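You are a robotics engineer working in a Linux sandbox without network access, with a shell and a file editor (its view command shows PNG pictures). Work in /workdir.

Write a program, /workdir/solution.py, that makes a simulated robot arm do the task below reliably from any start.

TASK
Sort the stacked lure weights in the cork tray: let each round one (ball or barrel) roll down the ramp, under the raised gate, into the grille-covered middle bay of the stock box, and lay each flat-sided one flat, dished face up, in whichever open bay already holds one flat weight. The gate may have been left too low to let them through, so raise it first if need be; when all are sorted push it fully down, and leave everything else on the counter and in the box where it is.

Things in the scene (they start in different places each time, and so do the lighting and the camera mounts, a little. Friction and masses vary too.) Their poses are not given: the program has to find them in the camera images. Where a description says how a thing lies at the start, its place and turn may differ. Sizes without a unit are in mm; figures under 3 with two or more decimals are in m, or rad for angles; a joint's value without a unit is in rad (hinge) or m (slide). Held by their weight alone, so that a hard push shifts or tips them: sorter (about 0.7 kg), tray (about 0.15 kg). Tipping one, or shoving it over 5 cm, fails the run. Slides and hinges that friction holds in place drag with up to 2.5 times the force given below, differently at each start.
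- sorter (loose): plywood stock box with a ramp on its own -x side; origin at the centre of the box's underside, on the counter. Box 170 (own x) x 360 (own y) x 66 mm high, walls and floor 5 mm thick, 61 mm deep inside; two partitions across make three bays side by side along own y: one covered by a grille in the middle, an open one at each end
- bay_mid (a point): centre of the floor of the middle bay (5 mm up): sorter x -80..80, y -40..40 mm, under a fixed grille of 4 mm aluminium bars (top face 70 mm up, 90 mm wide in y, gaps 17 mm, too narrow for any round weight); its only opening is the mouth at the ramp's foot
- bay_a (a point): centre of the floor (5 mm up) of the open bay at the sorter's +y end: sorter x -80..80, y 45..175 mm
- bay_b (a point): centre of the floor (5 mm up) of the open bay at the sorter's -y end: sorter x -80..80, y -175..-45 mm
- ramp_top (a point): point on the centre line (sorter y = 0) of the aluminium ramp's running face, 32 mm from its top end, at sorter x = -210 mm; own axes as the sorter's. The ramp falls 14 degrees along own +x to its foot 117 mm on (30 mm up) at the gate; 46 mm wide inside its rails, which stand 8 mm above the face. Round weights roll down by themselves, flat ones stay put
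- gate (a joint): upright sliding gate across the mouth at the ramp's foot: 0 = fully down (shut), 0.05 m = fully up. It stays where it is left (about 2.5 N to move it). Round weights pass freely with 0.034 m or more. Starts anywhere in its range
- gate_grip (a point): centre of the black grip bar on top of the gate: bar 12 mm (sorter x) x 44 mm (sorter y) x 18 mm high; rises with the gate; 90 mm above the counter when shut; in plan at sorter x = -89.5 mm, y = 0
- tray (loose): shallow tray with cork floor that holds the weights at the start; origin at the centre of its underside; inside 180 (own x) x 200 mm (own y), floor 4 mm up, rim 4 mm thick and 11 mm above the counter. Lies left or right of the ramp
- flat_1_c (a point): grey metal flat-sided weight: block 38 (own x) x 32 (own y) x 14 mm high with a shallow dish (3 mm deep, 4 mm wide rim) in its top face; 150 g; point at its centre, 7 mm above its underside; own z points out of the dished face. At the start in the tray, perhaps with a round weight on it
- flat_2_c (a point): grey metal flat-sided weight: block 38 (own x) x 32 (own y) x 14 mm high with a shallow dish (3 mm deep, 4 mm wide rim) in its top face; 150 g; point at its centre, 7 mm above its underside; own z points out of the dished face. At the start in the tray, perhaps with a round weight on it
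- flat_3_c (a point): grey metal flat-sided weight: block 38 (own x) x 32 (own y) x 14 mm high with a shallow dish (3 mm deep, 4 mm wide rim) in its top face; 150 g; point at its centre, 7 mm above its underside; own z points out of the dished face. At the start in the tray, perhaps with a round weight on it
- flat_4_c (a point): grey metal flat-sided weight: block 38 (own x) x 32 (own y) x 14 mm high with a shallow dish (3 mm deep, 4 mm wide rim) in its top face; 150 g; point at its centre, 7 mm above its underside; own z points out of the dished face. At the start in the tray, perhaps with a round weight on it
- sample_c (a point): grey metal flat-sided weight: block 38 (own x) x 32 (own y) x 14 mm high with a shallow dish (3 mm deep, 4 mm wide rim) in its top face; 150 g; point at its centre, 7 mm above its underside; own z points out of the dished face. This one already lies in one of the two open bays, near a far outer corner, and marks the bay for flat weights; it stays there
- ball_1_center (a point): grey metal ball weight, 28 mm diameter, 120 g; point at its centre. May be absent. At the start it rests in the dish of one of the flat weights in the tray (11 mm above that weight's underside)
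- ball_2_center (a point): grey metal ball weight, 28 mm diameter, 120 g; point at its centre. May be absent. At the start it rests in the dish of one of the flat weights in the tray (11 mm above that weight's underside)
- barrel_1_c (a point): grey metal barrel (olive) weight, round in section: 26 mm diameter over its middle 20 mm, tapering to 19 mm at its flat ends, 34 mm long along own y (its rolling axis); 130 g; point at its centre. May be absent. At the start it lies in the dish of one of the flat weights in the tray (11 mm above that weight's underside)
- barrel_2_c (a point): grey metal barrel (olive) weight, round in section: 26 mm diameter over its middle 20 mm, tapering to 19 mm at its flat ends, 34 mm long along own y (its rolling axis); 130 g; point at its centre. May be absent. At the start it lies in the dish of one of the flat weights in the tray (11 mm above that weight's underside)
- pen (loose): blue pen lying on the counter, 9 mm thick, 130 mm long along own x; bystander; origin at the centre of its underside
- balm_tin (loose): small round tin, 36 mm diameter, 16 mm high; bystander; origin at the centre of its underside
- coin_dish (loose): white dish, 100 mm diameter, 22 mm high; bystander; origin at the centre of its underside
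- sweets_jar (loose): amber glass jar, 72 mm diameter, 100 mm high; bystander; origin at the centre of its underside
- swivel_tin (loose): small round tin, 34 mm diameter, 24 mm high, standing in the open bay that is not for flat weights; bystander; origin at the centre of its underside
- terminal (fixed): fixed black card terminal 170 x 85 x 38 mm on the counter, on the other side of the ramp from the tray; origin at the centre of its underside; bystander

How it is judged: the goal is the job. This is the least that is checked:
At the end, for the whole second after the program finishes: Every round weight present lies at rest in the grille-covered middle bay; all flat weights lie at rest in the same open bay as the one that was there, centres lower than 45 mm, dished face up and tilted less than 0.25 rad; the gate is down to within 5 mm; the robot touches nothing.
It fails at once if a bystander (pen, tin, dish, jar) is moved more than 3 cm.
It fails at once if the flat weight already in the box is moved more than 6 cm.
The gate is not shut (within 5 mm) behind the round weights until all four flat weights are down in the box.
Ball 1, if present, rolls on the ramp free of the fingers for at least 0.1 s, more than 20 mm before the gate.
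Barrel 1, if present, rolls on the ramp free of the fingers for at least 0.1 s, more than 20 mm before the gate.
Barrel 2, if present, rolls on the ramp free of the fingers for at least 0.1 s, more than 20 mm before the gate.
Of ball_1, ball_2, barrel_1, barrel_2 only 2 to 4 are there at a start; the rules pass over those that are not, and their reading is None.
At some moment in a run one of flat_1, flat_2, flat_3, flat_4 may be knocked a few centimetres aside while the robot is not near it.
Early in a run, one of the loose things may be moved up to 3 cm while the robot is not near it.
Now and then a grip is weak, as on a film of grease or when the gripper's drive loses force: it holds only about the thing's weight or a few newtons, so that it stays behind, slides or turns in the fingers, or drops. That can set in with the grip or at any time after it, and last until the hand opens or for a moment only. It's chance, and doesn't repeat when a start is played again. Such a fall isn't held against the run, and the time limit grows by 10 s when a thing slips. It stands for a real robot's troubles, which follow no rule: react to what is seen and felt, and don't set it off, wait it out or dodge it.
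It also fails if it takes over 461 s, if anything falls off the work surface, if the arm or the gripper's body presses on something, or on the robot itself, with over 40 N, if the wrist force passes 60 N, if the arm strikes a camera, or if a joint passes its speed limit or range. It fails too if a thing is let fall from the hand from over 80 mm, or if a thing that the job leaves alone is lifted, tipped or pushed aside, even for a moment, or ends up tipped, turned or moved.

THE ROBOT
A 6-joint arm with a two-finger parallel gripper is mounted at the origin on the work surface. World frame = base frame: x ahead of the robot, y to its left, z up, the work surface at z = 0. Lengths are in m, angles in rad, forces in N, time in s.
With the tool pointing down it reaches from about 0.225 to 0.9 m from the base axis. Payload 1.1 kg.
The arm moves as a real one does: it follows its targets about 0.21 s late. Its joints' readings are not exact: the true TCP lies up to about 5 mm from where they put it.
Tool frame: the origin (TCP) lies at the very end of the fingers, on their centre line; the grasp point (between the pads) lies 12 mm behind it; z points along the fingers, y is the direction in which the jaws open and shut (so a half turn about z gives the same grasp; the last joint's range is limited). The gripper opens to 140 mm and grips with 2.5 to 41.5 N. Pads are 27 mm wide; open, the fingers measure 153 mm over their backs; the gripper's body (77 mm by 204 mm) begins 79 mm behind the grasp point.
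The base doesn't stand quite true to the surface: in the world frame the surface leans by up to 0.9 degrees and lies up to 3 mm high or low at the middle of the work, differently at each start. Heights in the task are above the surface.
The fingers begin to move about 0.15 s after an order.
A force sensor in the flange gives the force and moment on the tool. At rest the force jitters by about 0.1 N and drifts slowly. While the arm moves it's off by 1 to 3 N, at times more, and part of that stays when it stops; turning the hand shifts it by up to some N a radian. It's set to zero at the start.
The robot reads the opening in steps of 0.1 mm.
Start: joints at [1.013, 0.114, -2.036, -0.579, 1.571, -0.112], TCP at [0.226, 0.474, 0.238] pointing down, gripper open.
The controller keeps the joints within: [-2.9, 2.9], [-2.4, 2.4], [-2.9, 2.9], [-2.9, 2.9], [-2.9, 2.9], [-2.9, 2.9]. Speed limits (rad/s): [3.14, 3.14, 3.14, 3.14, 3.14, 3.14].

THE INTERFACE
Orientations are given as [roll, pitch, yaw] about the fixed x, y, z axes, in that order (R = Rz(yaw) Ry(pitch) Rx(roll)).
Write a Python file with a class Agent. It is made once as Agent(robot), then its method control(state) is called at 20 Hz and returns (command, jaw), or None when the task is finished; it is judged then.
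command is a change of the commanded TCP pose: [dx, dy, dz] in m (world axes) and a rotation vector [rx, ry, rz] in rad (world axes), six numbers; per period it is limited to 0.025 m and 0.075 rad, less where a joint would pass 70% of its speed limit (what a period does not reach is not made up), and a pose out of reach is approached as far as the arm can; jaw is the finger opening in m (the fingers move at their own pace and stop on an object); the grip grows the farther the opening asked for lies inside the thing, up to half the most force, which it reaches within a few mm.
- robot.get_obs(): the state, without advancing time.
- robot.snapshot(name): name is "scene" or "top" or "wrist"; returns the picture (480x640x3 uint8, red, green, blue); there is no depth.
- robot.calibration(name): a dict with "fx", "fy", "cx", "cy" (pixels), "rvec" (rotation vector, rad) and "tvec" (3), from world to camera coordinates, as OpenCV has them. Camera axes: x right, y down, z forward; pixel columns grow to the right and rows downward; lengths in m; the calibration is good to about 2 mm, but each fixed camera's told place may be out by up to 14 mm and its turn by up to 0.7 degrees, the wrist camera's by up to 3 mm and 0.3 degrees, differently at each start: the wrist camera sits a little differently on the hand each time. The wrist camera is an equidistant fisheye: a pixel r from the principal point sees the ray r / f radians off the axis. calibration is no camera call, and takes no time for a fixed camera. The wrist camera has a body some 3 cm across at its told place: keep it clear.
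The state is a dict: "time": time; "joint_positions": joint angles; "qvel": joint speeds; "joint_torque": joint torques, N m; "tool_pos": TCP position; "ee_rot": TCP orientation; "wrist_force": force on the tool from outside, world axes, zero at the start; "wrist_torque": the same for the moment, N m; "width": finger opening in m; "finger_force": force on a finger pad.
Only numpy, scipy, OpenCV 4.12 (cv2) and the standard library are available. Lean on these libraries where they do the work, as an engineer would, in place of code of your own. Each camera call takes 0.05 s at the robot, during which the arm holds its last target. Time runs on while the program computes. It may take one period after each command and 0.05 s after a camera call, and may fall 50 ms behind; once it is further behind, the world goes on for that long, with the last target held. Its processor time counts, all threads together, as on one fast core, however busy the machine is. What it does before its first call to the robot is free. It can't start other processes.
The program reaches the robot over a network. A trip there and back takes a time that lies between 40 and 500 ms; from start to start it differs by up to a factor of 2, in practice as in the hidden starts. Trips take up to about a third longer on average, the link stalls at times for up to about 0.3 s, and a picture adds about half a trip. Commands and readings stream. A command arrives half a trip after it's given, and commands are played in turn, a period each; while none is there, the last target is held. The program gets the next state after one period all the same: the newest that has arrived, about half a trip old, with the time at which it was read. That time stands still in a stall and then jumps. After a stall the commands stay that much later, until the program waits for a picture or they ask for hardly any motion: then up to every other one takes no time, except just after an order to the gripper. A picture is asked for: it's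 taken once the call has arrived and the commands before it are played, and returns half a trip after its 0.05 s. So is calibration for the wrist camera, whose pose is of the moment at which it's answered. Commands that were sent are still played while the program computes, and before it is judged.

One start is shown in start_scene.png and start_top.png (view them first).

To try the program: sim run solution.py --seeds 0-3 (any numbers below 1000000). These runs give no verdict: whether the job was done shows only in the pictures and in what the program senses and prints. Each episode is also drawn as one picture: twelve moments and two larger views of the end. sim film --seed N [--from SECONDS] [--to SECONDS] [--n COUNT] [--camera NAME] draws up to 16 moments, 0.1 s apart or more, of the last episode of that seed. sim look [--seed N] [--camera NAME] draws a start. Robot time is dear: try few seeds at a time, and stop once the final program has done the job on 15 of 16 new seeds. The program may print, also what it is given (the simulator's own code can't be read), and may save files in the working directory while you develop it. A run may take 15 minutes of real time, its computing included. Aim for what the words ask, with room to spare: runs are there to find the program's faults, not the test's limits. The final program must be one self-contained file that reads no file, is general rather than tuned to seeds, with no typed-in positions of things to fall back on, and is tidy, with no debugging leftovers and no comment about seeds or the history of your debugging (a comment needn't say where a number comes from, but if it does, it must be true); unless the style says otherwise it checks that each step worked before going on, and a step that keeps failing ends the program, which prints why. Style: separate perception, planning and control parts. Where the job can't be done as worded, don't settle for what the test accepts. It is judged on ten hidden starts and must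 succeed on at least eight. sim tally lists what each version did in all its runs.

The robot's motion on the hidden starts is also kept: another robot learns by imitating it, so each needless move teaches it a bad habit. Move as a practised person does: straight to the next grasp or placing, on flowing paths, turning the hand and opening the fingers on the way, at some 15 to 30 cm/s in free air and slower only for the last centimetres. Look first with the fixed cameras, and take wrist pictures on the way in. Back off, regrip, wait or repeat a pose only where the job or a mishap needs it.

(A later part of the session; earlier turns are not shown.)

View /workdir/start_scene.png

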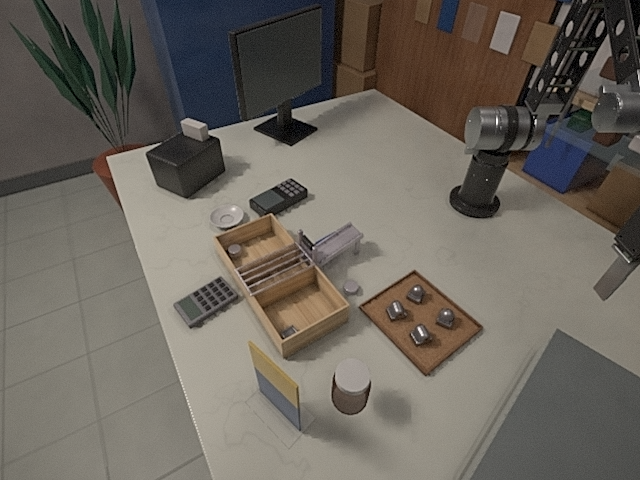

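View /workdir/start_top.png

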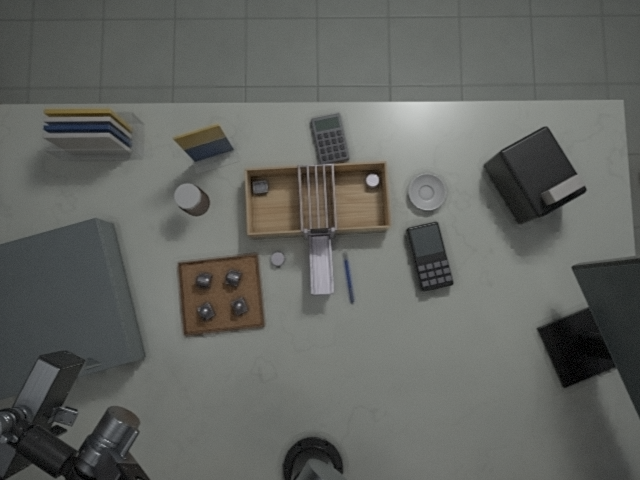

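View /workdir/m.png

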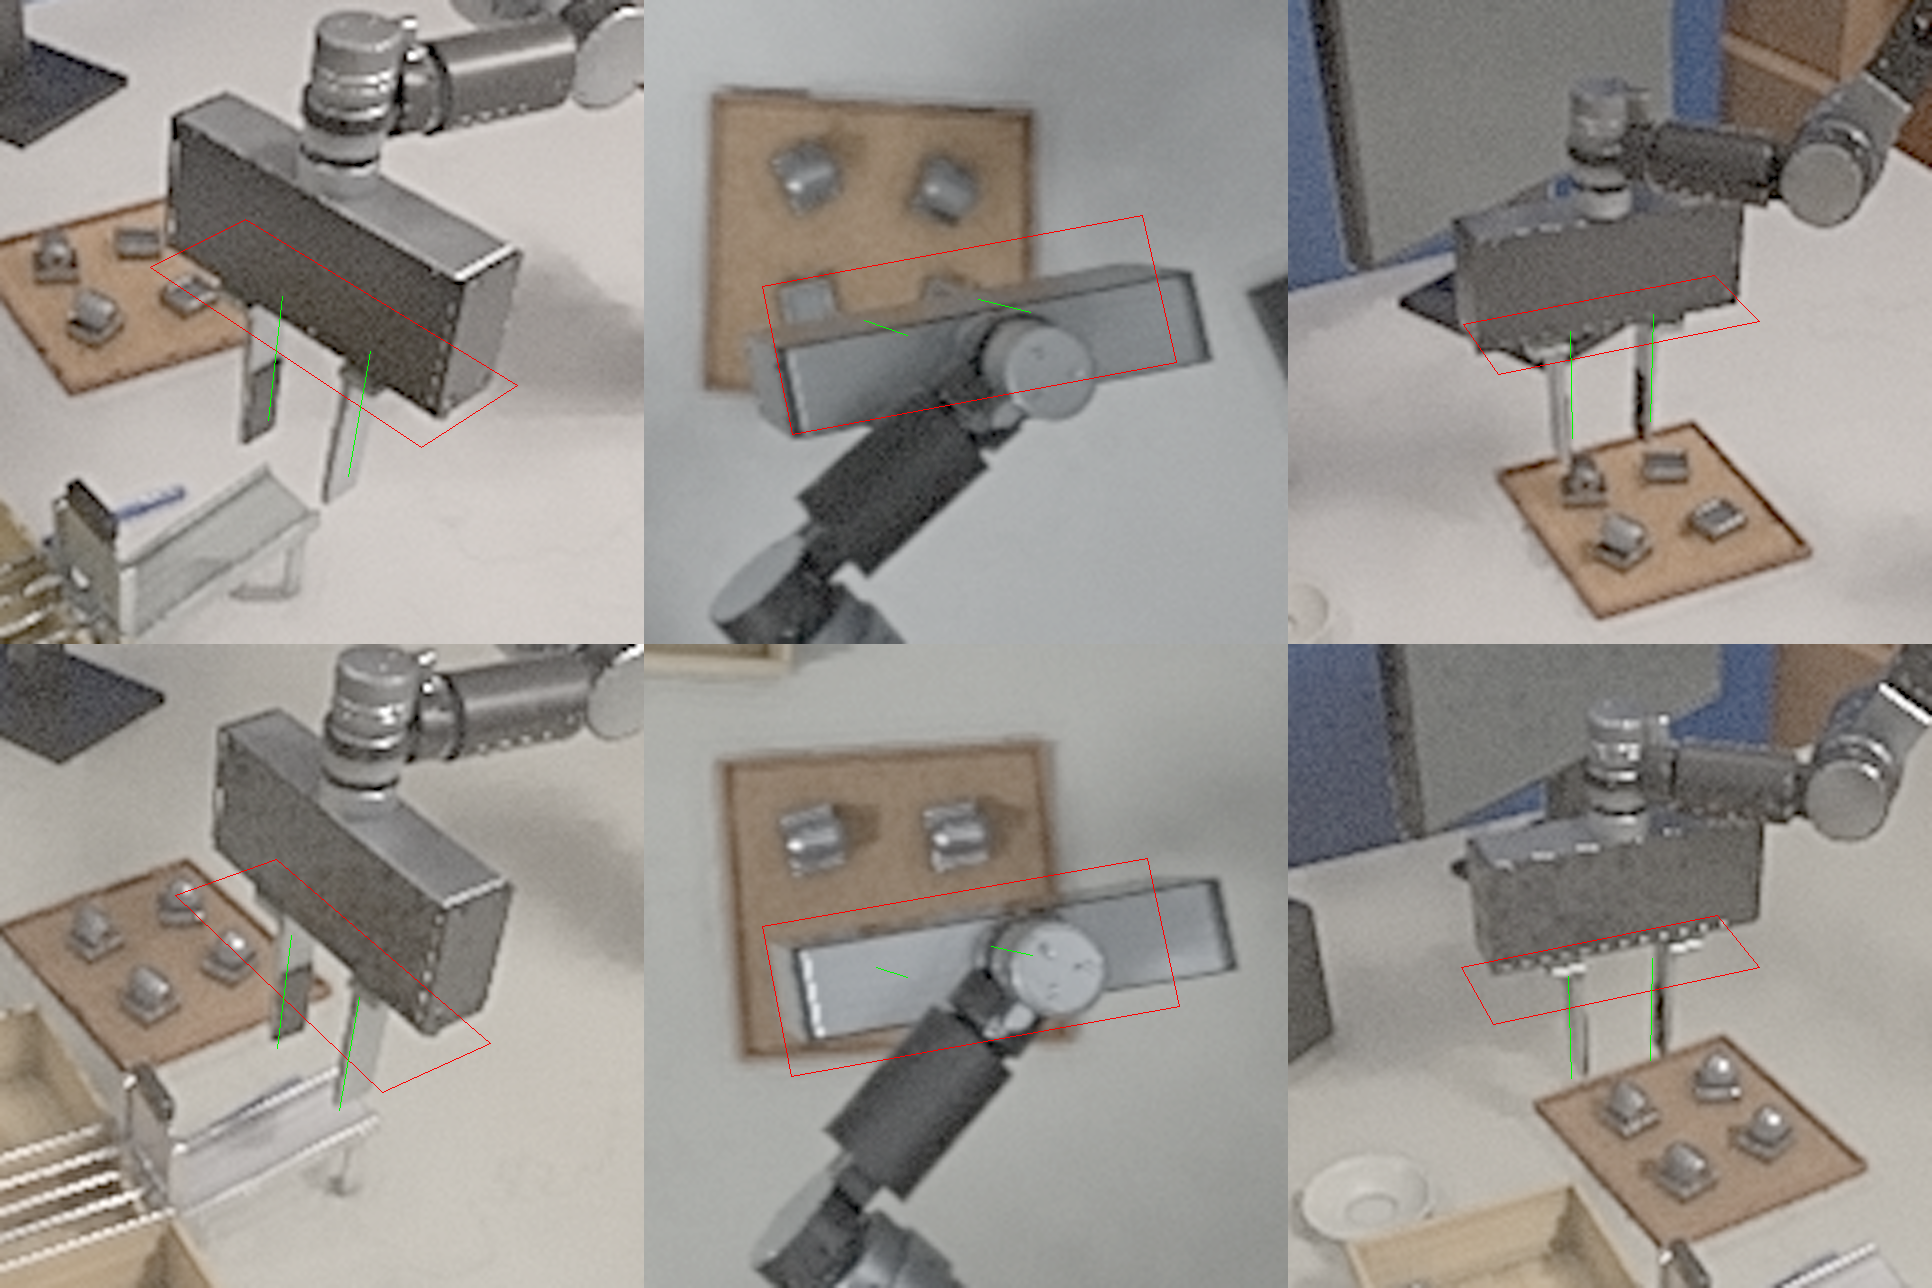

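```bash
cd /workdir; mkdir -p src; cat > src/a_head.py <<'E'
"""Sort lure weights: round ones down the ramp, flat ones into the marked bay.

Parts: geometry, perception (pictures -> poses), planning (poses -> grasps, slots and
paths), control (paths -> commands), and the job that ties them together.
Lengths are in m and angles in rad; tables multiplied by MM are written in mm.
"""
import itertools
from dataclasses import dataclass, replace

import cv2
import numpy as np
from scipy.ndimage import gaussian_filter1d
from scipy.spatial.transform import Rotation

cv2.setNumThreads(1)

MM = 1e-3
PERIOD = 0.05
UP = np.array([0.0, 0.0, 1.0])

# Stock box, in its own frame.
BOX_HALF = np.array([85, 180]) * MM
BOX_HEIGHT = 66 * MM
BOX_FLOOR = 5 * MM
BAY_HALF = np.array([80, 65]) * MM
BAY_Y = 110 * MM
MID_BAY_HALF = np.array([80, 40]) * MM
GRILLE_TOP = 70 * MM
GRILLE_BARS = np.array([-43, -21.5, 0, 21.5, 43]) * MM
RAMP_SLOPE = np.radians(14)
RAMP_TOP_X, RAMP_END_X, RAMP_FOOT_X = -210 * MM, -242 * MM, -93 * MM
RAMP_FOOT_Z = 30 * MM
RAMP_HALF_WIDTH = 23 * MM
GATE_GRIP = np.array([-89.5, 0, 90]) * MM
GATE_BAR_HALF = np.array([6, 22, 9]) * MM
GATE_TRAVEL = 50 * MM
GATE_PASSES = 34 * MM

# Tray, in its own frame.
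TRAY_HALF = np.array([94, 104]) * MM
TRAY_INSIDE = np.array([90, 100]) * MM
TRAY_RIM = 11 * MM
TRAY_FLOOR = 4 * MM

# Weights.
FLAT_COUNT = 4
FLAT_HALF = np.array([19, 16, 7]) * MM
DISH_FLOOR = 11 * MM
RADIUS = {"ball": 14 * MM, "barrel": 13 * MM}
BARREL_PROFILE = np.array([(-17, 9.5), (-10, 13), (10, 13), (17, 9.5)]) * MM
TIN_RADIUS, TIN_HEIGHT = 17 * MM, 24 * MM

# Gripper.
FINGER_HALF_WIDTH = 13.5 * MM
FINGER_THICKNESS = 6.5 * MM
BODY_HALF = np.array([38.5, 102]) * MM
BODY_ABOVE_TCP = 91 * MM


class JobError(Exception):
    """A step that keeps failing, or a scene the program cannot deal with."""


# ----------------------------------------------------------------------------------------
# Geometry
# ----------------------------------------------------------------------------------------

def wrap(angle, period=2 * np.pi):
    return (angle + period / 2) % period - period / 2


def turn_z(yaw):
    c, s = np.cos(yaw), np.sin(yaw)
    return np.array([[c, -s, 0], [s, c, 0], [0, 0, 1.0]])


def rectangle(half, z=0.0, centre=(0.0, 0.0)):
    """Corners of a level rectangle, anticlockwise from above."""
    signs = np.array([(1, 1), (-1, 1), (-1, -1), (1, -1)])
    return np.c_[signs * np.asarray(half)[:2] + centre, np.full(4, z)]


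def cuboid(half):
    return np.vstack([rectangle(half, half[2]), rectangle(half, -half[2])])


def circle(radius, z=0.0, count=16):
    a = np.linspace(0, 2 * np.pi, count, endpoint=False)
    return np.c_[radius * np.cos(a), radius * np.sin(a), np.full(count, z)]


def ramp_height(x):
    return RAMP_FOOT_Z + (RAMP_FOOT_X - x) * np.tan(RAMP_SLOPE)


class Frame:
    """Pose of something that stands on the counter: x, y, z, yaw, lean about x, lean about y."""

    def __init__(self, params):
        self.params = np.array(params, float)
        self.origin, self.yaw = self.params[:3], self.params[3]
        self.rot = cv2.Rodrigues(np.r_[self.params[4:], 0.0])[0] @ turn_z(self.yaw)

    def to_world(self, points):
        return np.asarray(points) @ self.rot.T + self.origin

    def to_local(self, points):
        return (np.asarray(points) - self.origin) @ self.rot


@dataclass
class Camera:
    focal: np.ndarray
    centre: np.ndarray
    rot: np.ndarray          # camera axes in the outer frame
    position: np.ndarray
    fisheye: bool

    @classmethod
    def from_calibration(cls, cal, fisheye=False):
        rot = Rotation.from_rotvec(np.array(cal["rvec"], float)).as_matrix().T
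        return cls(np.array([cal["fx"], cal["fy"]]), np.array([cal["cx"], cal["cy"]]),
                   rot, -rot @ np.array(cal["tvec"], float), fisheye)

    def moved(self, rot, shift):
        return replace(self, rot=rot @ self.rot, position=rot @ self.position + shift)

    def project(self, points):
        p = (np.asarray(points) - self.position) @ self.rot
        if self.fisheye:
            r = np.hypot(p[..., :1], p[..., 1:2]) + 1e-12
            return p[..., :2] * (np.arctan2(r, p[..., 2:]) / r) * self.focal + self.centre
        return p[..., :2] / p[..., 2:] * self.focal + self.centre

    def on_plane(self, pixel, frame, height):
        """Where a pixel's ray meets the plane at a height in a frame, in that frame."""
        xy = (np.asarray(pixel, float) - self.centre) / self.focal
        r = np.hypot(*xy) + 1e-12
        ray = np.r_[xy * np.sin(r) / r, np.cos(r)] if self.fisheye else np.r_[xy, 1.0]
        ray, eye = self.rot @ ray @ frame.rot, frame.to_local(self.position)
        return eye + ray * (height - eye[2]) / ray[2]

    def scale_at(self, point):
        """Pixels per metre at a point."""
        return self.focal[0] / np.linalg.norm(point - self.position)

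E
cat > src/b_perc.py <<'E'

# ----------------------------------------------------------------------------------------
# Perception: pictures and edge fitting
# ----------------------------------------------------------------------------------------

class View:
    """A picture with its camera and the channels the fits work on.

    Wood and cork are warm and metal and counter are grey, in light as in shadow: `warmth`
    places the edges between the two, `chroma` tells their areas apart.
    """

    def __init__(self, image, camera, hidden=()):
        self.image, self.camera = image, camera
        rgb = cv2.GaussianBlur(image.astype(np.float32), (0, 0), 0.7)
        red, blue = rgb[..., 0], rgb[..., 2]
        r, b = red[::8, ::8] + 1, blue[::8, ::8] + 1
        grey = (np.abs(r / b - 1) < 0.25) & (b > 50)
        blue = blue * np.float32(np.median((r / b)[grey]) if grey.any() else 1.0)
        self.warmth = red - blue
        self.chroma = self.warmth / (red + blue + 8)
        self.light = cv2.log(cv2.cvtColor(rgb, cv2.COLOR_RGB2GRAY) + 15)
        self.clear = np.zeros(image.shape[:2], np.uint8)
        self.clear[3:-3, 3:-3] = 1
        for outline in hidden:
            cv2.fillPoly(self.clear, [np.int32(np.round(outline))], 0)

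    def area(self, corners):
        """Mask of the pixels inside a convex outline given in the world."""
        steps = np.linspace(0, 1, 8, endpoint=False)[:, None, None]
        points = corners + steps * (np.roll(corners, -1, 0) - corners)
        pixels = self.camera.project(points.reshape(-1, 3))
        mask = np.zeros_like(self.clear)
        cv2.fillConvexPoly(mask, cv2.convexHull(np.int32(np.round(pixels))), 1)
        return mask


def sample(channel, pixels, interpolation=cv2.INTER_LINEAR):
    grid = np.ascontiguousarray(pixels, np.float32).reshape(-1, pixels.shape[-2], 2)
    return cv2.remap(channel, grid, None, interpolation).reshape(pixels.shape[:-1])


class Edges:
    """Points along straight model edges; seen from above, the high side is on the left."""

    def __init__(self, segments, spacing):
        points, along = [], []
        for a, b in segments:
            a, b = np.asarray(a, float), np.asarray(b, float)
            length = np.linalg.norm(b - a)
            count = max(2, int(length / spacing))
            points.append(a + np.outer((np.arange(count) + 0.5) / count, b - a))
            along.append(np.tile((b - a) / length, (count, 1)))
        self.points, self.along = np.vstack(points), np.vstack(along)

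    def locate(self, project, params):
        """Pixels of the points, and unit normals toward the high side."""
        pixels = project(params, self.points)
        tangent = project(params, self.points + MM * self.along) - pixels
        tangent /= np.linalg.norm(tangent, axis=1, keepdims=True) + 1e-9
        return pixels, np.c_[tangent[:, 1], -tangent[:, 0]]


def normal_jacobian(project, params, edges, pixels, normals):
    steps = 1e-5 * np.eye(len(params))
    return np.stack([((project(params + s, edges.points) - pixels) * normals).sum(1) / 1e-5
                     for s in steps], axis=1)


def edge_profiles(view, channel, pixels, normals, reach, signed):
    """Edge strength at half-pixel offsets along each normal; zero where the view is blocked."""
    offsets = np.arange(-2 * reach - 1, 2 * reach + 2) / 2
    line = pixels[:, None] + offsets[:, None] * normals[:, None]
    side = 1.2 * np.c_[-normals[:, 1], normals[:, 0]][:, None]
    values = sum(sample(channel, line + k * side) for k in (-1, 0, 1)) / 3
    clear = sample(view.clear, line, cv2.INTER_NEAREST) > 0
    slope = (values[:, 2:] - values[:, :-2]) * (clear[:, 2:] & clear[:, :-2])
    return offsets[1:-1], np.maximum(slope, 0) if signed else np.abs(slope), clear[:, 2 * reach + 1]


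def search_edges(view, channel, edges, project, params, grids, reach, full, signed=True):
    """The point of a grid of changes to `params` that lays most model points on an edge."""
    pixels, normals = edges.locate(project, params)
    jacobian = normal_jacobian(project, params, edges, pixels, normals)
    offsets, strength, _ = edge_profiles(view, channel, pixels, normals, reach, signed)
    strength = gaussian_filter1d(np.minimum(strength / full, 1), 3, axis=1)
    strength[:, [0, -1]] = 0
    changes = np.stack(np.meshgrid(*grids), -1).reshape(-1, len(grids))
    index = np.clip(2 * (changes @ jacobian.T + reach) + 0.5, 0, len(offsets) - 1).astype(int)
    return params + changes[strength[np.arange(len(pixels)), index].sum(1).argmax()]


def fit_edges(view, channel, edges, project, params, prior, sigma, full, signed=True,
              reaches=(5, 3, 2, 2)):
    """Robust Gauss-Newton fit of model edges to the picture's edges.

    Returns the parameters and the share of the unhidden model points that found an edge.
    """
    support = 0.0
    for reach in reaches:
        pixels, normals = edges.locate(project, params)
        jacobian = normal_jacobian(project, params, edges, pixels, normals)
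        offsets, strength, seen = edge_profiles(view, channel, pixels, normals, reach + 1, signed)
        rows = np.arange(len(pixels))
        peak = (strength * np.exp(-0.5 * (offsets / reach) ** 2))[:, 1:-1].argmax(1) + 1
        left, top, right = (strength[rows, peak + k] for k in (-1, 0, 1))
        shift = np.clip((right - left) / np.maximum(2 * (2 * top - left - right), 1e-6), -1, 1)
        found = offsets[peak] + shift / 2
        trust = np.minimum(top / full, 1) ** 2 * seen
        step = np.zeros(len(params))
        for _ in range(4):
            weight = trust / (1 + ((found - jacobian @ step) / (0.3 * reach)) ** 2) ** 2
            normal = jacobian.T * weight
            step = np.linalg.solve(normal @ jacobian + np.diag(sigma ** -2.0),
                                   normal @ found + (prior - params) / sigma ** 2)
        params = params + step
        agrees = (np.abs(found - jacobian @ step) < 1) & (trust > 0.2)
        support = agrees.sum() / max(seen.sum(), 0.3 * len(seen))
    return params, support


# ----------------------------------------------------------------------------------------
# Perception: the wrist camera's place on the hand
# ----------------------------------------------------------------------------------------

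def finger_edges(opening):
    """Edges of both fingers that stand out in the wrist picture, in the tool frame."""
    table = np.array([[(-12, 0, -5), (-12, 0, -54)],         # rear edge of the pad
                      [(10, 0, -2), (-10, 0, -2)],           # lower edge of the pad
                      [(12.1, 6.5, -3), (14, 6.5, -60)],     # outer front edge of the finger
                      [(12, 3.5, 0), (12, 6, 0)]]) * MM      # finger tip
    table = table + (0, opening / 2, 0)
    return Edges([*table, *(table * (1, -1, 1))], 1.5 * MM)


def calibrate_wrist(image, camera, opening):
    """Correct the wrist camera's place in the tool frame from where it sees the fingers."""
    view, edges = View(image, camera), finger_edges(opening)

    def project(shift, points):
        return camera.project(points - shift)

    grid = np.arange(-4, 4.1, 0.5) * MM
    shift = search_edges(view, view.light, edges, project, np.zeros(3), [grid] * 3, 20, 0.1, False)
    shift, support = fit_edges(view, view.light, edges, project, shift, np.zeros(3),
                               np.full(3, 2 * MM), 0.06, False, (3, 2, 2))
    if support < 0.4:
        raise JobError("the wrist camera does not show the fingers where they should be")
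    return camera.moved(np.eye(3), shift)


def hand_outlines(camera, opening):
    """Outlines of the fingers and the gripper's body in the wrist picture."""
    finger = np.array([(x, y, z) for z, half, back in ((1.5, 14, 8), (-45, 15, 9), (-92, 18, 12))
                       for x in (-half, half) for y in (-1.5, back)]) * MM + (0, opening / 2, 0)
    outlines = [cv2.convexHull(np.float32(camera.project(finger * (1, s, 1))))[:, 0]
                for s in (1, -1)]
    body = camera.project([(17 * MM, y, -90 * MM) for y in np.linspace(-0.15, 0.15, 15)])
    return outlines + [np.vstack([body, (body[-1, 0], 600), (body[0, 0], 600)])]


# ----------------------------------------------------------------------------------------
# Perception: box, tray and gate
# ----------------------------------------------------------------------------------------

def silhouette(half, height, eye):
    """The upper or lower edge of each side of a block, whichever outlines it from `eye`."""
    corners = rectangle(half)
    segments = []
    for a, b in zip(corners, np.roll(corners, -1, 0)):
        faces_eye = np.cross(b - a, UP) @ (eye - a) > 0
        lift = 0 * UP if faces_eye else height * UP
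        segments.append((a + 0.03 * (b - a) + lift, b - 0.03 * (b - a) + lift))
    return segments


def tray_edges(eye, fine):
    return Edges(silhouette(TRAY_HALF, TRAY_RIM, eye), 4 * MM)


def box_edges(eye, fine):
    far, near, *ends = (silhouette(BOX_HALF, BOX_HEIGHT, eye)[k] for k in (3, 1, 0, 2))
    a, b = near
    segments = [far, *ends, (a, a + 0.36 * (b - a)), (b - 0.36 * (b - a), b)]
    if fine:
        for y, s in itertools.product(GRILLE_BARS[1:-1], (1, -1)):
            segments.append([(x * s, y + s * 2 * MM, GRILLE_TOP) for x in (-0.07, 0.07)])
    return Edges(segments, 5 * MM)


def track(view, model, frame, sigma, span):
    """Find the box or tray within `span` of `frame`; None if its edges are not there."""
    def project(params, points):
        return view.camera.project(Frame(params).to_world(points))

    scale = view.camera.scale_at(frame.origin)
    full = 0.1 * np.percentile(view.warmth[::4, ::4], 98.5)
    params = frame.params
    for reach in (span, span / 4):
        shifts, turns = np.linspace(-reach, reach, 17), np.linspace(-reach, reach, 9) * 3
        edges = model(Frame(params).to_local(view.camera.position), False)
        params = search_edges(view, view.warmth, edges, project, params,
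                              [shifts, shifts, [0], turns, [0], [0]],
                              int(1.8 * reach * scale) + 4, full)
    edges = model(Frame(params).to_local(view.camera.position), view.camera.fisheye)
    params, support = fit_edges(view, view.warmth, edges, project, params, frame.params,
                                np.array(sigma), full)
    return Frame(params) if support > 0.5 else None


def find_box_and_tray(view):
    """Rough frames of both from the top picture: the warm rectangles of their sizes."""
    cell = 5 * MM
    x, y = np.meshgrid(np.arange(0.1, 0.95, cell), np.arange(-0.65, 0.65, cell))
    frames = []
    for half, height, turn in ((BOX_HALF, BOX_HEIGHT, 0.8), (TRAY_HALF, TRAY_RIM, 1.55)):
        points = np.stack([x, y, np.full_like(x, height)], -1)
        warm = np.float32(sample(view.chroma, view.camera.project(points)) > 0.12)
        for found in frames:
            warm[(np.abs(found.to_local(points)[..., :2]) < BOX_HALF + 0.01).all(-1)] = 0
        best = (0.0, None)
        for yaw in np.arange(-turn, turn, 0.06):
            kernel = np.zeros((101, 101), np.float32)
            for grow, value in ((0.015, -0.5), (0, 1)):
                corners = (rectangle(half + grow) @ turn_z(yaw).T)[:, :2] / cell + 50
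                cv2.fillConvexPoly(kernel, np.int32(corners * 16), value, shift=4)
            score = cv2.filter2D(warm, -1, kernel / kernel[kernel > 0].sum())
            at = np.unravel_index(score.argmax(), score.shape)
            if score[at] > best[0]:
                best = (score[at], Frame([x[at], y[at], 0, yaw, 0, 0]))
        if best[0] < 0.45:
            raise JobError("the top camera does not show the box and the tray")
        frames.append(best[1])
    return frames


def measure_gate(view, box):
    """How far the gate is raised: the height at which its dark grip bar stands out most."""
    lifts = np.arange(-6 * MM, GATE_TRAVEL + 6 * MM, 0.5 * MM)
    margin = 1.2 if view.camera.fisheye else 0.9
    corners = cuboid(GATE_BAR_HALF - 0.5 * MM) + GATE_GRIP
    scores = []
    for lift in lifts:
        pixels = view.camera.project(box.to_world(corners + lift * UP))
        hull = cv2.convexHull(np.float32(pixels), clockwise=False)[:, 0]
        edges = Edges(zip(hull, np.roll(hull, -1, 0)), 1.5)
        out = margin * np.c_[edges.along[:, 1], -edges.along[:, 0]]
        inner, outer = (sample(view.light, (edges.points + s * out)[None])[0] for s in (-1, 1))
        clear = sample(view.clear, edges.points[None], cv2.INTER_NEAREST)[0]
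        scores.append((np.clip(outer - inner, -0.3, 0.5) * clear).mean())
    scores = gaussian_filter1d(scores, 1.5)
    return lifts[scores.argmax()], scores.max()


# ----------------------------------------------------------------------------------------
# Perception: weights on cork or wood
# ----------------------------------------------------------------------------------------

BARREL_POINTS = np.vstack([circle(r, y, 20)[:, [0, 2, 1]] for y, r in BARREL_PROFILE])
BEARINGS = circle(1.0, count=20)[:, :2]


@dataclass(eq=False)
class Thing:
    """A weight (flat, ball or barrel) or the tin, by its centre in the world."""
    kind: str
    centre: np.ndarray
    yaw: float = 0.0
    rider: "Thing" = None        # the round weight that lies on a flat one

    def top_face(self):
        face = (circle(TIN_RADIUS, TIN_HEIGHT / 2) if self.kind == "tin"
                else rectangle(FLAT_HALF, FLAT_HALF[2]))
        return face @ turn_z(self.yaw).T + self.centre


def centre_height(kind):
    return {"flat": FLAT_HALF[2], "tin": TIN_HEIGHT / 2, **RADIUS}[kind]


def polygon_sides(corners):
    """Outward normals and offsets of a level face's outline in the picture."""
    along = np.concatenate([corners[1:], corners[:1]]) - corners
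    normals = along[:, ::-1] * (-1, 1) / np.hypot(along[:, :1], along[:, 1:])
    return normals, (normals * corners).sum(1)


def round_sides(camera, thing):
    """Outward normals and offsets of a round weight's outline in the picture."""
    if thing.kind == "ball":
        sight = thing.centre - camera.position
        sight /= np.linalg.norm(sight)
        across = np.array([sight[2], 0, -sight[0]]) / np.hypot(sight[0], sight[2])
        other = np.array([-sight[1] * sight[0], 1 - sight[1] ** 2, -sight[1] * sight[2]])
        points = RADIUS["ball"] * BEARINGS @ [across, other / np.linalg.norm(other)]
    else:
        points = BARREL_POINTS @ turn_z(thing.yaw).T
    pixels = camera.project(points + thing.centre)
    axis = pixels[len(pixels) // 4] - pixels[0] if thing.kind == "ball" else pixels[40] - pixels[20]
    axis = axis / np.hypot(*axis)
    normals = BEARINGS @ [axis, (-axis[1], axis[0])]
    return normals, (pixels @ normals.T).max(0)


class Patch:
    """The pixels around some grey things, to be explained by drawing models of them.

    Greyness is 0 on cork or wood and 1 on a level metal face. Upright faces mirror the
    floor and read 0; a round weight fades from its top to about half at its outline.
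    """

    def __init__(self, camera, pixels, greyness, scale, pixel_area):
        self.camera, self.greyness, self.scale = camera, greyness, scale
        self.pixels = np.float32(pixels.T)
        self.pixel_area = pixel_area

    def outside(self, sides):
        normals, offsets = sides
        return (np.float32(normals) @ self.pixels - np.float32(offsets)[:, None]).max(0)

    def draw(self, thing, canvas):
        if thing.kind in RADIUS:
            normals, offsets = round_sides(self.camera, thing)
            radius = RADIUS[thing.kind]
            mid, crown = self.camera.project([thing.centre, thing.centre + 0.3 * radius * UP])
            core = self.outside((normals, offsets + normals @ (crown - mid))) / (radius * self.scale)
            shade = 0.5 + 0.43 * np.clip(-0.2 - 2.2 * core, 0, 1)
            distance = self.outside((normals, offsets))
        else:
            shade = 1.0
            distance = self.outside(polygon_sides(self.camera.project(thing.top_face())))
        canvas = canvas + (shade - canvas) * (0.5 - 0.5 * np.tanh(distance / 1.3))
        return self.draw(thing.rider, canvas) if thing.rider else canvas

    def draw_all(self, things):
        canvas = np.zeros_like(self.greyness)
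        for thing in things:
            canvas = self.draw(thing, canvas)
        return canvas

    def misfit(self, canvas):
        """The area that a drawing gets wrong."""
        return float(((canvas - self.greyness) ** 2).sum()) * self.pixel_area

    def refine(self, thing, canvas, rounds):
        """Levenberg-Marquardt fit of one thing, drawn over `canvas`: (misfit, thing)."""
        count = 3 + (2 if thing.rider else 0)
        drawn, damping = self.draw(thing, canvas), 0.02
        for _ in range(rounds):
            jacobian = np.stack([self.draw(nudged(thing, step), canvas) - drawn
                                 for step in 0.3 * np.eye(count)]) / 0.3
            normal = jacobian @ jacobian.T
            step = np.linalg.solve(normal + damping * (np.diag(np.diag(normal)) + np.eye(count)),
                                   jacobian @ (self.greyness - drawn))
            trial = nudged(thing, np.clip(1.4 * step, -6, 6))
            trial_drawn = self.draw(trial, canvas)
            if self.misfit(trial_drawn) < self.misfit(drawn):
                thing, drawn = trial, trial_drawn
            else:
                damping = 10 * damping + 0.3
            if np.abs(step).max() < 0.1:
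                break
        return self.misfit(drawn), thing


def nudged(thing, step):
    """A thing moved by x and y in mm and a turn of about 1 mm at its rim; then its rider."""
    centre, yaw = thing.centre + MM * np.array([step[0], step[1], 0]), thing.yaw + step[2] / 20
    rider = thing.rider
    if rider:
        offset = (rider.centre - thing.centre) @ turn_z(thing.yaw)
        room = (7 * MM, 4 * MM if rider.kind == "ball" else 3 * MM)
        offset[:2] = np.clip(offset[:2] + MM * step[3:5], np.negative(room), room)
        rider = Thing(rider.kind, centre + turn_z(yaw) @ offset, yaw)
    return Thing(thing.kind, centre, yaw, rider)


def guesses(camera, frame, floor, pixel, yaw, kinds):
    """Starting points for everything that a grey spot at a pixel might be."""
    for kind, _, rider in (k.partition("+") for k in kinds):
        height = centre_height(kind)
        spot = camera.on_plane(pixel, frame, floor + (20 * MM if rider else 1.5 * height))
        centre = frame.to_world([spot[0], spot[1], floor + height])
        for turn in ((0,) if kind in ("ball", "tin") else (0, np.pi / 2)):
            thing = Thing(kind, centre, yaw + turn)
            if rider:
                above = DISH_FLOOR - height + RADIUS[rider]
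                thing.rider = Thing(rider, centre + above * UP, yaw + turn)
            yield thing


def explain(patch, frame, floor, kinds, known):
    """The things that account for a patch, starting from known ones if they still fit."""
    things = list(known)
    for i, thing in enumerate(things):
        things[i] = patch.refine(thing, patch.draw_all(things[:i] + things[i + 1:]), 6)[1]
    if things and patch.misfit(patch.draw_all(things)) < len(things) * 30 * MM ** 2:
        return things
    things = []
    for _ in range(6):
        canvas = patch.draw_all(things)
        left = patch.pixels.T[patch.greyness - canvas > 0.55]
        if len(left) * patch.pixel_area < 150 * MM ** 2:
            break
        best = best_guess(patch, canvas, frame, floor, kinds, left)
        if best[0] > patch.misfit(canvas) - 100 * MM ** 2:
            break
        things.append(best[1])
    return things


def best_guess(patch, canvas, frame, floor, kinds, left):
    """The single thing that best accounts for the unexplained pixels `left`."""
    apart = np.linalg.norm(left[::2, None] - left[None, ::2], axis=-1) / patch.scale
    middle = left[::2][(apart < 20 * MM).sum(1).argmax()]
    near = left[np.linalg.norm(left - middle, axis=1) < 30 * MM * patch.scale]
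    outline = cv2.convexHull(near)[:, 0]
    spots = np.float32([patch.camera.on_plane(p, frame, floor + 14 * MM)[:2] for p in outline])
    yaw = frame.yaw + np.radians(cv2.minAreaRect(spots / MM)[2])
    fits = [patch.refine(g, canvas, 2)
            for g in guesses(patch.camera, frame, floor, near.mean(0), yaw, kinds)]
    fits.sort(key=lambda fit: fit[0])
    return min((patch.refine(thing, canvas, 7) for _, thing in fits[:3]), key=lambda fit: fit[0])


def find_things(view, frame, floor, region, kinds, known=()):
    """The grey things that lie on the floor of the tray or a bay.

    `region` is the mask of the pixels that show that floor or things on it.
    """
    region = (region & view.clear) > 0
    if region.sum() < 100:
        return []
    warm = np.percentile(view.chroma[region], 60)
    scale = view.camera.scale_at(frame.to_world([0, 0, floor]))
    grey = np.uint8(region & (view.chroma < 0.45 * warm))
    count, labels, stats, _ = cv2.connectedComponentsWithStats(
        cv2.morphologyEx(grey, cv2.MORPH_OPEN, np.ones((3, 3), np.uint8)))
    stride, things = (2 if scale > 900 else 1), []
    for label in range(1, count):
        left, top, width, height, size = stats[label]
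        spot = view.camera.on_plane((left + width / 2, top + height / 2), frame, floor + 14 * MM)
        scale = view.camera.scale_at(frame.to_world(spot))
        if size / scale ** 2 < 180 * MM ** 2:
            continue
        pad = int(9 * MM * scale)
        v, u = np.mgrid[max(top - pad, 0):min(top + height + pad, 479):stride,
                        max(left - pad, 0):min(left + width + pad, 639):stride]
        use = region[v, u] & np.isin(labels[v, u], (0, label))
        u, v = u[use], v[use]
        metal = min(np.percentile(view.chroma[v, u][labels[v, u] == label], 15), 0.15 * warm)
        greyness = np.clip((warm - view.chroma[v, u]) / (warm - metal), 0, 1)
        patch = Patch(view.camera, np.c_[u, v], np.float32(greyness), scale, (stride / scale) ** 2)
        here = [t for t in known
                if cv2.pointPolygonTest(np.float32(rectangle((width / 2, height / 2), 0, (left + width / 2, top + height / 2))[:, :2]),
                                        tuple(view.camera.project(t.centre)), False) > 0]
        found = explain(patch, frame, floor, kinds, here)
        for t in found: t.misfit = patch.misfit(patch.draw_all(found)) / MM ** 2
        things += found
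    return things


TRAY_KINDS = ("flat", "flat+ball", "flat+barrel", "ball", "barrel")


def tray_region(view, tray):
    return view.area(tray.to_world(rectangle(TRAY_INSIDE + 1 * MM, TRAY_RIM)))


def bay_region(view, box, side):
    centre = (0, side * BAY_Y)
    return view.area(box.to_world(rectangle(BAY_HALF - 1 * MM, BOX_HEIGHT, centre)))
E
cat > viz.py <<'E'
import pickle,glob,time,sys
import numpy as np,cv2
np.set_printoptions(precision=2,suppress=True,linewidth=200)
Z=2
def canvas(img,z=Z): return cv2.resize(img[...,::-1],None,fx=z,fy=z,interpolation=cv2.INTER_CUBIC)
def line(im,cam,P,col=(0,255,0),closed=False,z=Z):
    P=np.asarray(P)
    if closed:P=np.vstack([P,P[:1]])
    Q=np.vstack([np.linspace(a,b,10) for a,b in zip(P[:-1],P[1:])])
    cv2.polylines(im,[np.int32(((cam.project(Q)+.5)*z-.5)*16)],False,col,1,cv2.LINE_AA,4)
def dots(im,px,col=(0,255,0),z=Z):
    for p in px: cv2.circle(im,tuple(np.int32(((p+.5)*z-.5)*16)),10,col,-1,cv2.LINE_AA,4)
def thing(S,im,cam,t,z=Z):
    if t.kind in ('ball','barrel'):
        n,o=S['round_sides'](cam,t);P=np.array([np.linalg.solve(n[[i,(i+1)%len(n)]],o[[i,(i+1)%len(n)]]) for i in range(len(n))])
        cv2.polylines(im,[np.int32(((P+.5)*z-.5)*16)],True,(0,0,255) if t.kind=='ball' else (255,0,255),1,cv2.LINE_AA,4)
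    else: line(im,cam,t.top_face(),(0,255,0) if t.kind=='flat' else (255,255,0),True,z)
    if t.rider: thing(S,im,cam,t.rider,z)
def grid(I,n):
    I=list(I)
    while len(I)%n: I.append(I[0]*0)
    return np.vstack([np.hstack(I[k:k+n]) for k in range(0,len(I),n)])
def desc(t): return f"{t.kind}{'+'+t.rider.kind if t.rider else ''} {t.centre*1000} yaw {np.degrees(t.yaw)%180:.1f} {'' if not t.rider else (t.rider.centre-t.centre)*1000} mis {getattr(t,'misfit',0):.0f}"
E
cat > t1.py <<'E'
from viz import *
exec(open('src/a_head.py').read()+open('src/b_perc.py').read())
S=globals()
for n,f in enumerate(sorted(glob.glob('data/p1*'))):
    d=pickle.load(open(f,'rb'));sh=d['shots'];out=[]
    t0=time.time();v=View(sh[0]['img'],Camera.from_calibration(sh[0]['cal']));box,tray=find_box_and_tray(v)
    sg=[.05,.05,1e-5,.3,1e-5,1e-5]
    box=track(v,box_edges,box,sg,.02);tray=track(v,tray_edges,tray,sg,.02);print(box.params*1000,tray.params*1000,time.time()-t0)
    im=canvas(v.image)
    t0=time.time()
    T=find_things(v,tray,TRAY_FLOOR,tray_region(v,tray),TRAY_KINDS)
    for s in (1,-1):T+=find_things(v,box,BOX_FLOOR,bay_region(v,box,s),('flat','tin'))
    print(time.time()-t0)
    for t in T: print('  ',desc(t));thing(S,im,v.camera,t)
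    out.append(im)
    v=View(sh[1]['img'],Camera.from_calibration(sh[1]['cal']));b=track(v,box_edges,box,[.05,.05,.02,.3,.01,.01],.04);print('scene',b.params*1000,measure_gate(v,b))
    s=sh[2];Rt=Rotation.from_euler('xyz',s['st2']['ee_rot']).as_matrix()
    c0=Camera.from_calibration(s['cal'],True).moved(Rt.T,-Rt.T@s['st2']['tool_pos'])
    t0=time.time();hc=calibrate_wrist(s['img'],c0,s['st']['width']);print('handeye',(hc.position-c0.position)*1000,time.time()-t0)
    im=canvas(s['img'],6);dots(im,hc.project(finger_edges(s['st']['width']).points),z=6);cv2.imwrite(f'f{n}.png',np.hstack([im[1560:2340,420:1200],im[1560:2340,2640:3420]]))
    for s in sh[3:]:
        if s['cam']!='wrist':continue
        st=s['st'];cam=hc.moved(Rotation.from_euler('xyz',st['ee_rot']).as_matrix(),st['tool_pos'])
        t0=time.time();v=View(s['img'],cam,hand_outlines(hc,st['width']));im=canvas(v.image*(v.clear[...,None]*.3+.7).astype('f4')).clip(0,255).astype('u1')
        try:print('   he',(calibrate_wrist(s['img'],c0,st['width']).position-c0.position)*1000)
        except JobError: pass
        t0=time.time()
        sg=[.05,.05,.005,.3,.01,.01]
        if 'tray' in s['tag']:
            fr=track(v,tray_edges,tray,sg,.04);print(s['tag'],fr.params*1000,time.time()-t0);t0=time.time()
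            dots(im,cam.project(fr.to_world(tray_edges(fr.to_local(cam.position),1).points)))
            T=find_things(v,fr,TRAY_FLOOR,tray_region(v,fr),TRAY_KINDS);print(time.time()-t0)
        else:
            fr=track(v,box_edges,box,sg,.04);print(s['tag'],fr.params*1000,time.time()-t0);t0=time.time();g=measure_gate(v,fr);print('gate',g,time.time()-t0)
            dots(im,cam.project(fr.to_world(box_edges(fr.to_local(cam.position),1).points)))
            for dz in (-.009,.009): line(im,cam,fr.to_world(rectangle(GATE_BAR_HALF,g[0]+dz)+GATE_GRIP),(0,0,255),True)
            line(im,cam,fr.to_world([(x,y,ramp_height(x)) for x,y in ((RAMP_FOOT_X,.023),(RAMP_END_X,.023),(RAMP_END_X,-.023),(RAMP_FOOT_X,-.023))]),(255,0,0),True)
            T=[]
            for k in (1,-1):T+=find_things(v,fr,BOX_FLOOR,bay_region(v,fr,k),('flat','tin'))
        for t in T: print('  ',desc(t));thing(S,im,v.camera,t)
        out.append(im)
    cv2.imwrite(f'm{n}.png',grid([o[:760,200:1100] for o in out[1:]],2))
cv2.imwrite('m.png',np.vstack([cv2.imread(f'f{n}.png') for n in (0,1)]))
E
OMP_NUM_THREADS=1 python3 t1.py
```

```text
[661.6   19.07  -0.    62.49   0.    -0.  ] [ 362.07 -320.69   -0.    -77.89    0.     -0.  ] 0.35846543312072754
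0.12452387809753418
   flat+barrel [ 407.61 -278.08   11.  ] yaw 24.4 [ 0.34  0.02 17.  ] mis 34
   flat+barrel [ 396.13 -363.82   11.  ] yaw 153.5 [-0.45  0.45 17.  ] mis 39
   flat [ 322.89 -275.66   11.  ] yaw 11.5  mis 21
   flat [ 320.5  -360.09   11.  ] yaw 157.6  mis 20
   flat [698.6  170.81  12.  ] yaw 97.0  mis 31
   tin [ 717.91 -123.51   17.  ] yaw 28.0  mis 18
scene [676.36  -5.81 -21.36  68.4  -13.09   0.62] (np.float64(0.04900000000000005), np.float32(0.4273349))
handeye [2.14 4.16 1.73] 0.043813228607177734
   he [2.21 4.25 1.6 ]
gate90 [672.77  -0.52  -6.74  67.04   2.47   2.14] 0.029464006423950195
gate (np.float64(0.0060000000000000105), np.float32(0.085928604)) 0.025372743606567383
   flat [709.08 152.67   5.56] yaw 96.2  mis 57
   tin [ 731.21 -142.4     9.77] yaw 37.4  mis 18
   he [-0.53  1.67  0.77]
ramp [671.37  -2.88  -5.86  67.36   3.01   5.07] 0.025693655014038086
gate (np.float64(0.04750000000000005), np.float32(0.17074181)) 0.02219557762145996
   flat [605.98 -66.12   6.19] yaw 1.9  mis 16
   he [-0.56  1.67  0.64]
tray_hi [ 368.59 -340.44   -1.01  -69.39    6.37   13.33] 0.031432151794433594
0.1668691635131836
   flat+barrel [ 415.31 -299.97    9.63] yaw 22.6 [ 0.43  0.3  17.  ] mis 27
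   flat+barrel [ 404.88 -386.1     9.23] yaw 156.8 [-0.85 -0.05 17.  ] mis 27
   flat [ 330.27 -298.16   10.78] yaw 10.1  mis 12
   flat [ 328.44 -382.88   10.25] yaw 155.8  mis 19
   he [ 3.23  4.07 -0.42]
tray_lo [ 369.65 -339.79   -1.22  -68.98    4.38   12.7 ] 0.037928104400634766
0.16883397102355957
   flat+barrel [ 416.37 -298.97    9.36] yaw 23.3 [ 0.65 -0.43 17.  ] mis 27
   flat+barrel [ 405.95 -385.68    9.14] yaw 158.2 [-0.75  0.05 17.  ] mis 60
   flat [ 331.12 -297.16   10.46] yaw 10.4  mis 13
   flat [ 329.12 -382.15   10.11] yaw 155.1  mis 20
   he [ 3.31  3.93 -0.34]
tray_lo2 [ 369.7  -337.86   -0.72  -70.28    4.57   14.2 ] 0.027788639068603516
0.14412331581115723
   flat+barrel [ 416.41 -297.03    9.79] yaw 23.0 [ 0.81 -0.04 17.  ] mis 36
   flat [ 331.41 -295.38   11.02] yaw 10.5  mis 13
   flat+barrel [ 405.96 -383.16    9.57] yaw 156.9 [ 0.15 -0.71 17.  ] mis 32
   barrel [ 322.92 -376.75   16.78] yaw 159.6  mis 26
   he [-1.78  1.4   0.21]
bay [671.98  -0.14  -5.87  67.64  -2.55   2.89] 0.026674747467041016
gate (np.float64(0.04000000000000004), np.float32(0.28162003)) 0.023334026336669922
   tin [ 729.73 -143.34   11.3 ] yaw 33.4  mis 23
[646.57 -24.69   0.   -78.88  -0.    -0.  ] [ 405.68 -268.41    0.     46.15   -0.      0.  ] 0.39975810050964355
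0.1569514274597168
   flat+barrel [ 443.44 -216.52   11.  ] yaw 13.4 [ 1.26 -2.04 17.  ] mis 34
   flat+barrel [ 444.89 -306.51   11.  ] yaw 9.8 [ 0.98 -1.43 17.  ] mis 35
   flat [ 363.25 -228.42   11.  ] yaw 23.6  mis 28
   flat [ 361.98 -310.24   11.  ] yaw 156.2  mis 18
   tin [701.99 120.43  17.  ] yaw 44.8  mis 8
   flat [ 683.84 -180.     12.  ] yaw 89.6  mis 34
scene [616.66 -40.19 -10.08 -66.36 -14.13   1.06] (np.float64(0.03900000000000004), np.float32(0.24355912))
handeye [ 0.61 -1.4  -0.87] 0.030275344848632812
   he [ 0.6  -1.35  0.84]
gate90 [633.18 -28.84  -0.7  -64.03  14.85   2.08] 0.029308319091796875
gate (np.float64(0.03800000000000004), np.float32(0.42105666)) 0.03885936737060547
   tin [687.   116.79  18.37] yaw 0.3  mis 15
   flat [586.99 -80.18  10.42] yaw 176.5  mis 130
   flat [630.02 -82.89  10.28] yaw 177.7  mis 130
   flat [ 673.55 -182.96    8.9 ] yaw 89.7  mis 30
   he [-0.07 -1.29  0.65]
ramp [633.01 -26.55   0.25 -64.62   7.85   6.12] 0.038086652755737305
gate (np.float64(0.04000000000000004), np.float32(0.22261257)) 0.0362391471862793
   flat [607.12 -71.05  11.96] yaw 175.8  mis 54
   he [-0.09 -1.28  0.34]
tray_hi [ 395.93 -269.65    0.36   59.36    9.19    5.22] 0.042909860610961914
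0.1702101230621338
   flat+barrel [ 433.01 -218.91   11.64] yaw 14.4 [-0.15  0.67 17.  ] mis 29
   flat+barrel [ 435.67 -308.29   10.79] yaw 10.4 [ 0.38 -0.84 17.  ] mis 22
   flat+ball [ 353.59 -232.12   11.9 ] yaw 25.0 [-0.72  0.26 18.  ] mis 25
   flat+ball [ 353.78 -312.08   11.21] yaw 156.7 [-1.89 -0.76 18.  ] mis 20
   he [-0.89  3.86 -0.53]
tray_lo [ 396.2  -270.13   -0.2    59.82   13.23    6.95] 0.035574913024902344
0.16914892196655273
   flat+barrel [ 433.33 -218.78   11.22] yaw 14.4 [ 0.41 -0.76 17.  ] mis 26
   flat+barrel [ 435.92 -307.9    10.01] yaw 10.3 [ 0.49 -1.75 17.  ] mis 36
   flat+ball [ 353.94 -231.93   11.61] yaw 24.1 [-0.7  -0.83 18.  ] mis 25
   he [-0.03 -1.35  0.58]
tray_lo2 [ 396.28 -271.52    0.84   60.03   10.26    7.87] 0.043380022048950195
0.24175190925598145
   flat+barrel [ 433.45 -220.43   12.07] yaw 14.3 [ 0.12 -0.25 17.  ] mis 30
   flat+ball [ 354.03 -233.4    12.55] yaw 24.6 [-0.62 -0.49 18.  ] mis 25
   flat+barrel [ 436.15 -309.38   11.12] yaw 10.4 [ 0.51 -1.26 17.  ] mis 24
   flat+ball [ 354.16 -313.7    11.74] yaw 156.3 [-1.17 -1.55 18.  ] mis 21
   he [-1.64 -1.67  0.08]
bay [631.93 -30.05  -1.03 -57.46  -9.64   1.78] 0.037033796310424805
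gate (np.float64(0.03950000000000004), np.float32(0.3350285)) 0.03722023963928223
   flat [620.97  16.56  10.42] yaw 4.2  mis 139
   flat [579.82  18.18  10.46] yaw 177.2  mis 139
   flat [659.42  12.8   10.37] yaw 178.8  mis 139
   flat [ 672.78 -181.8    12.33] yaw 90.6  mis 23
```

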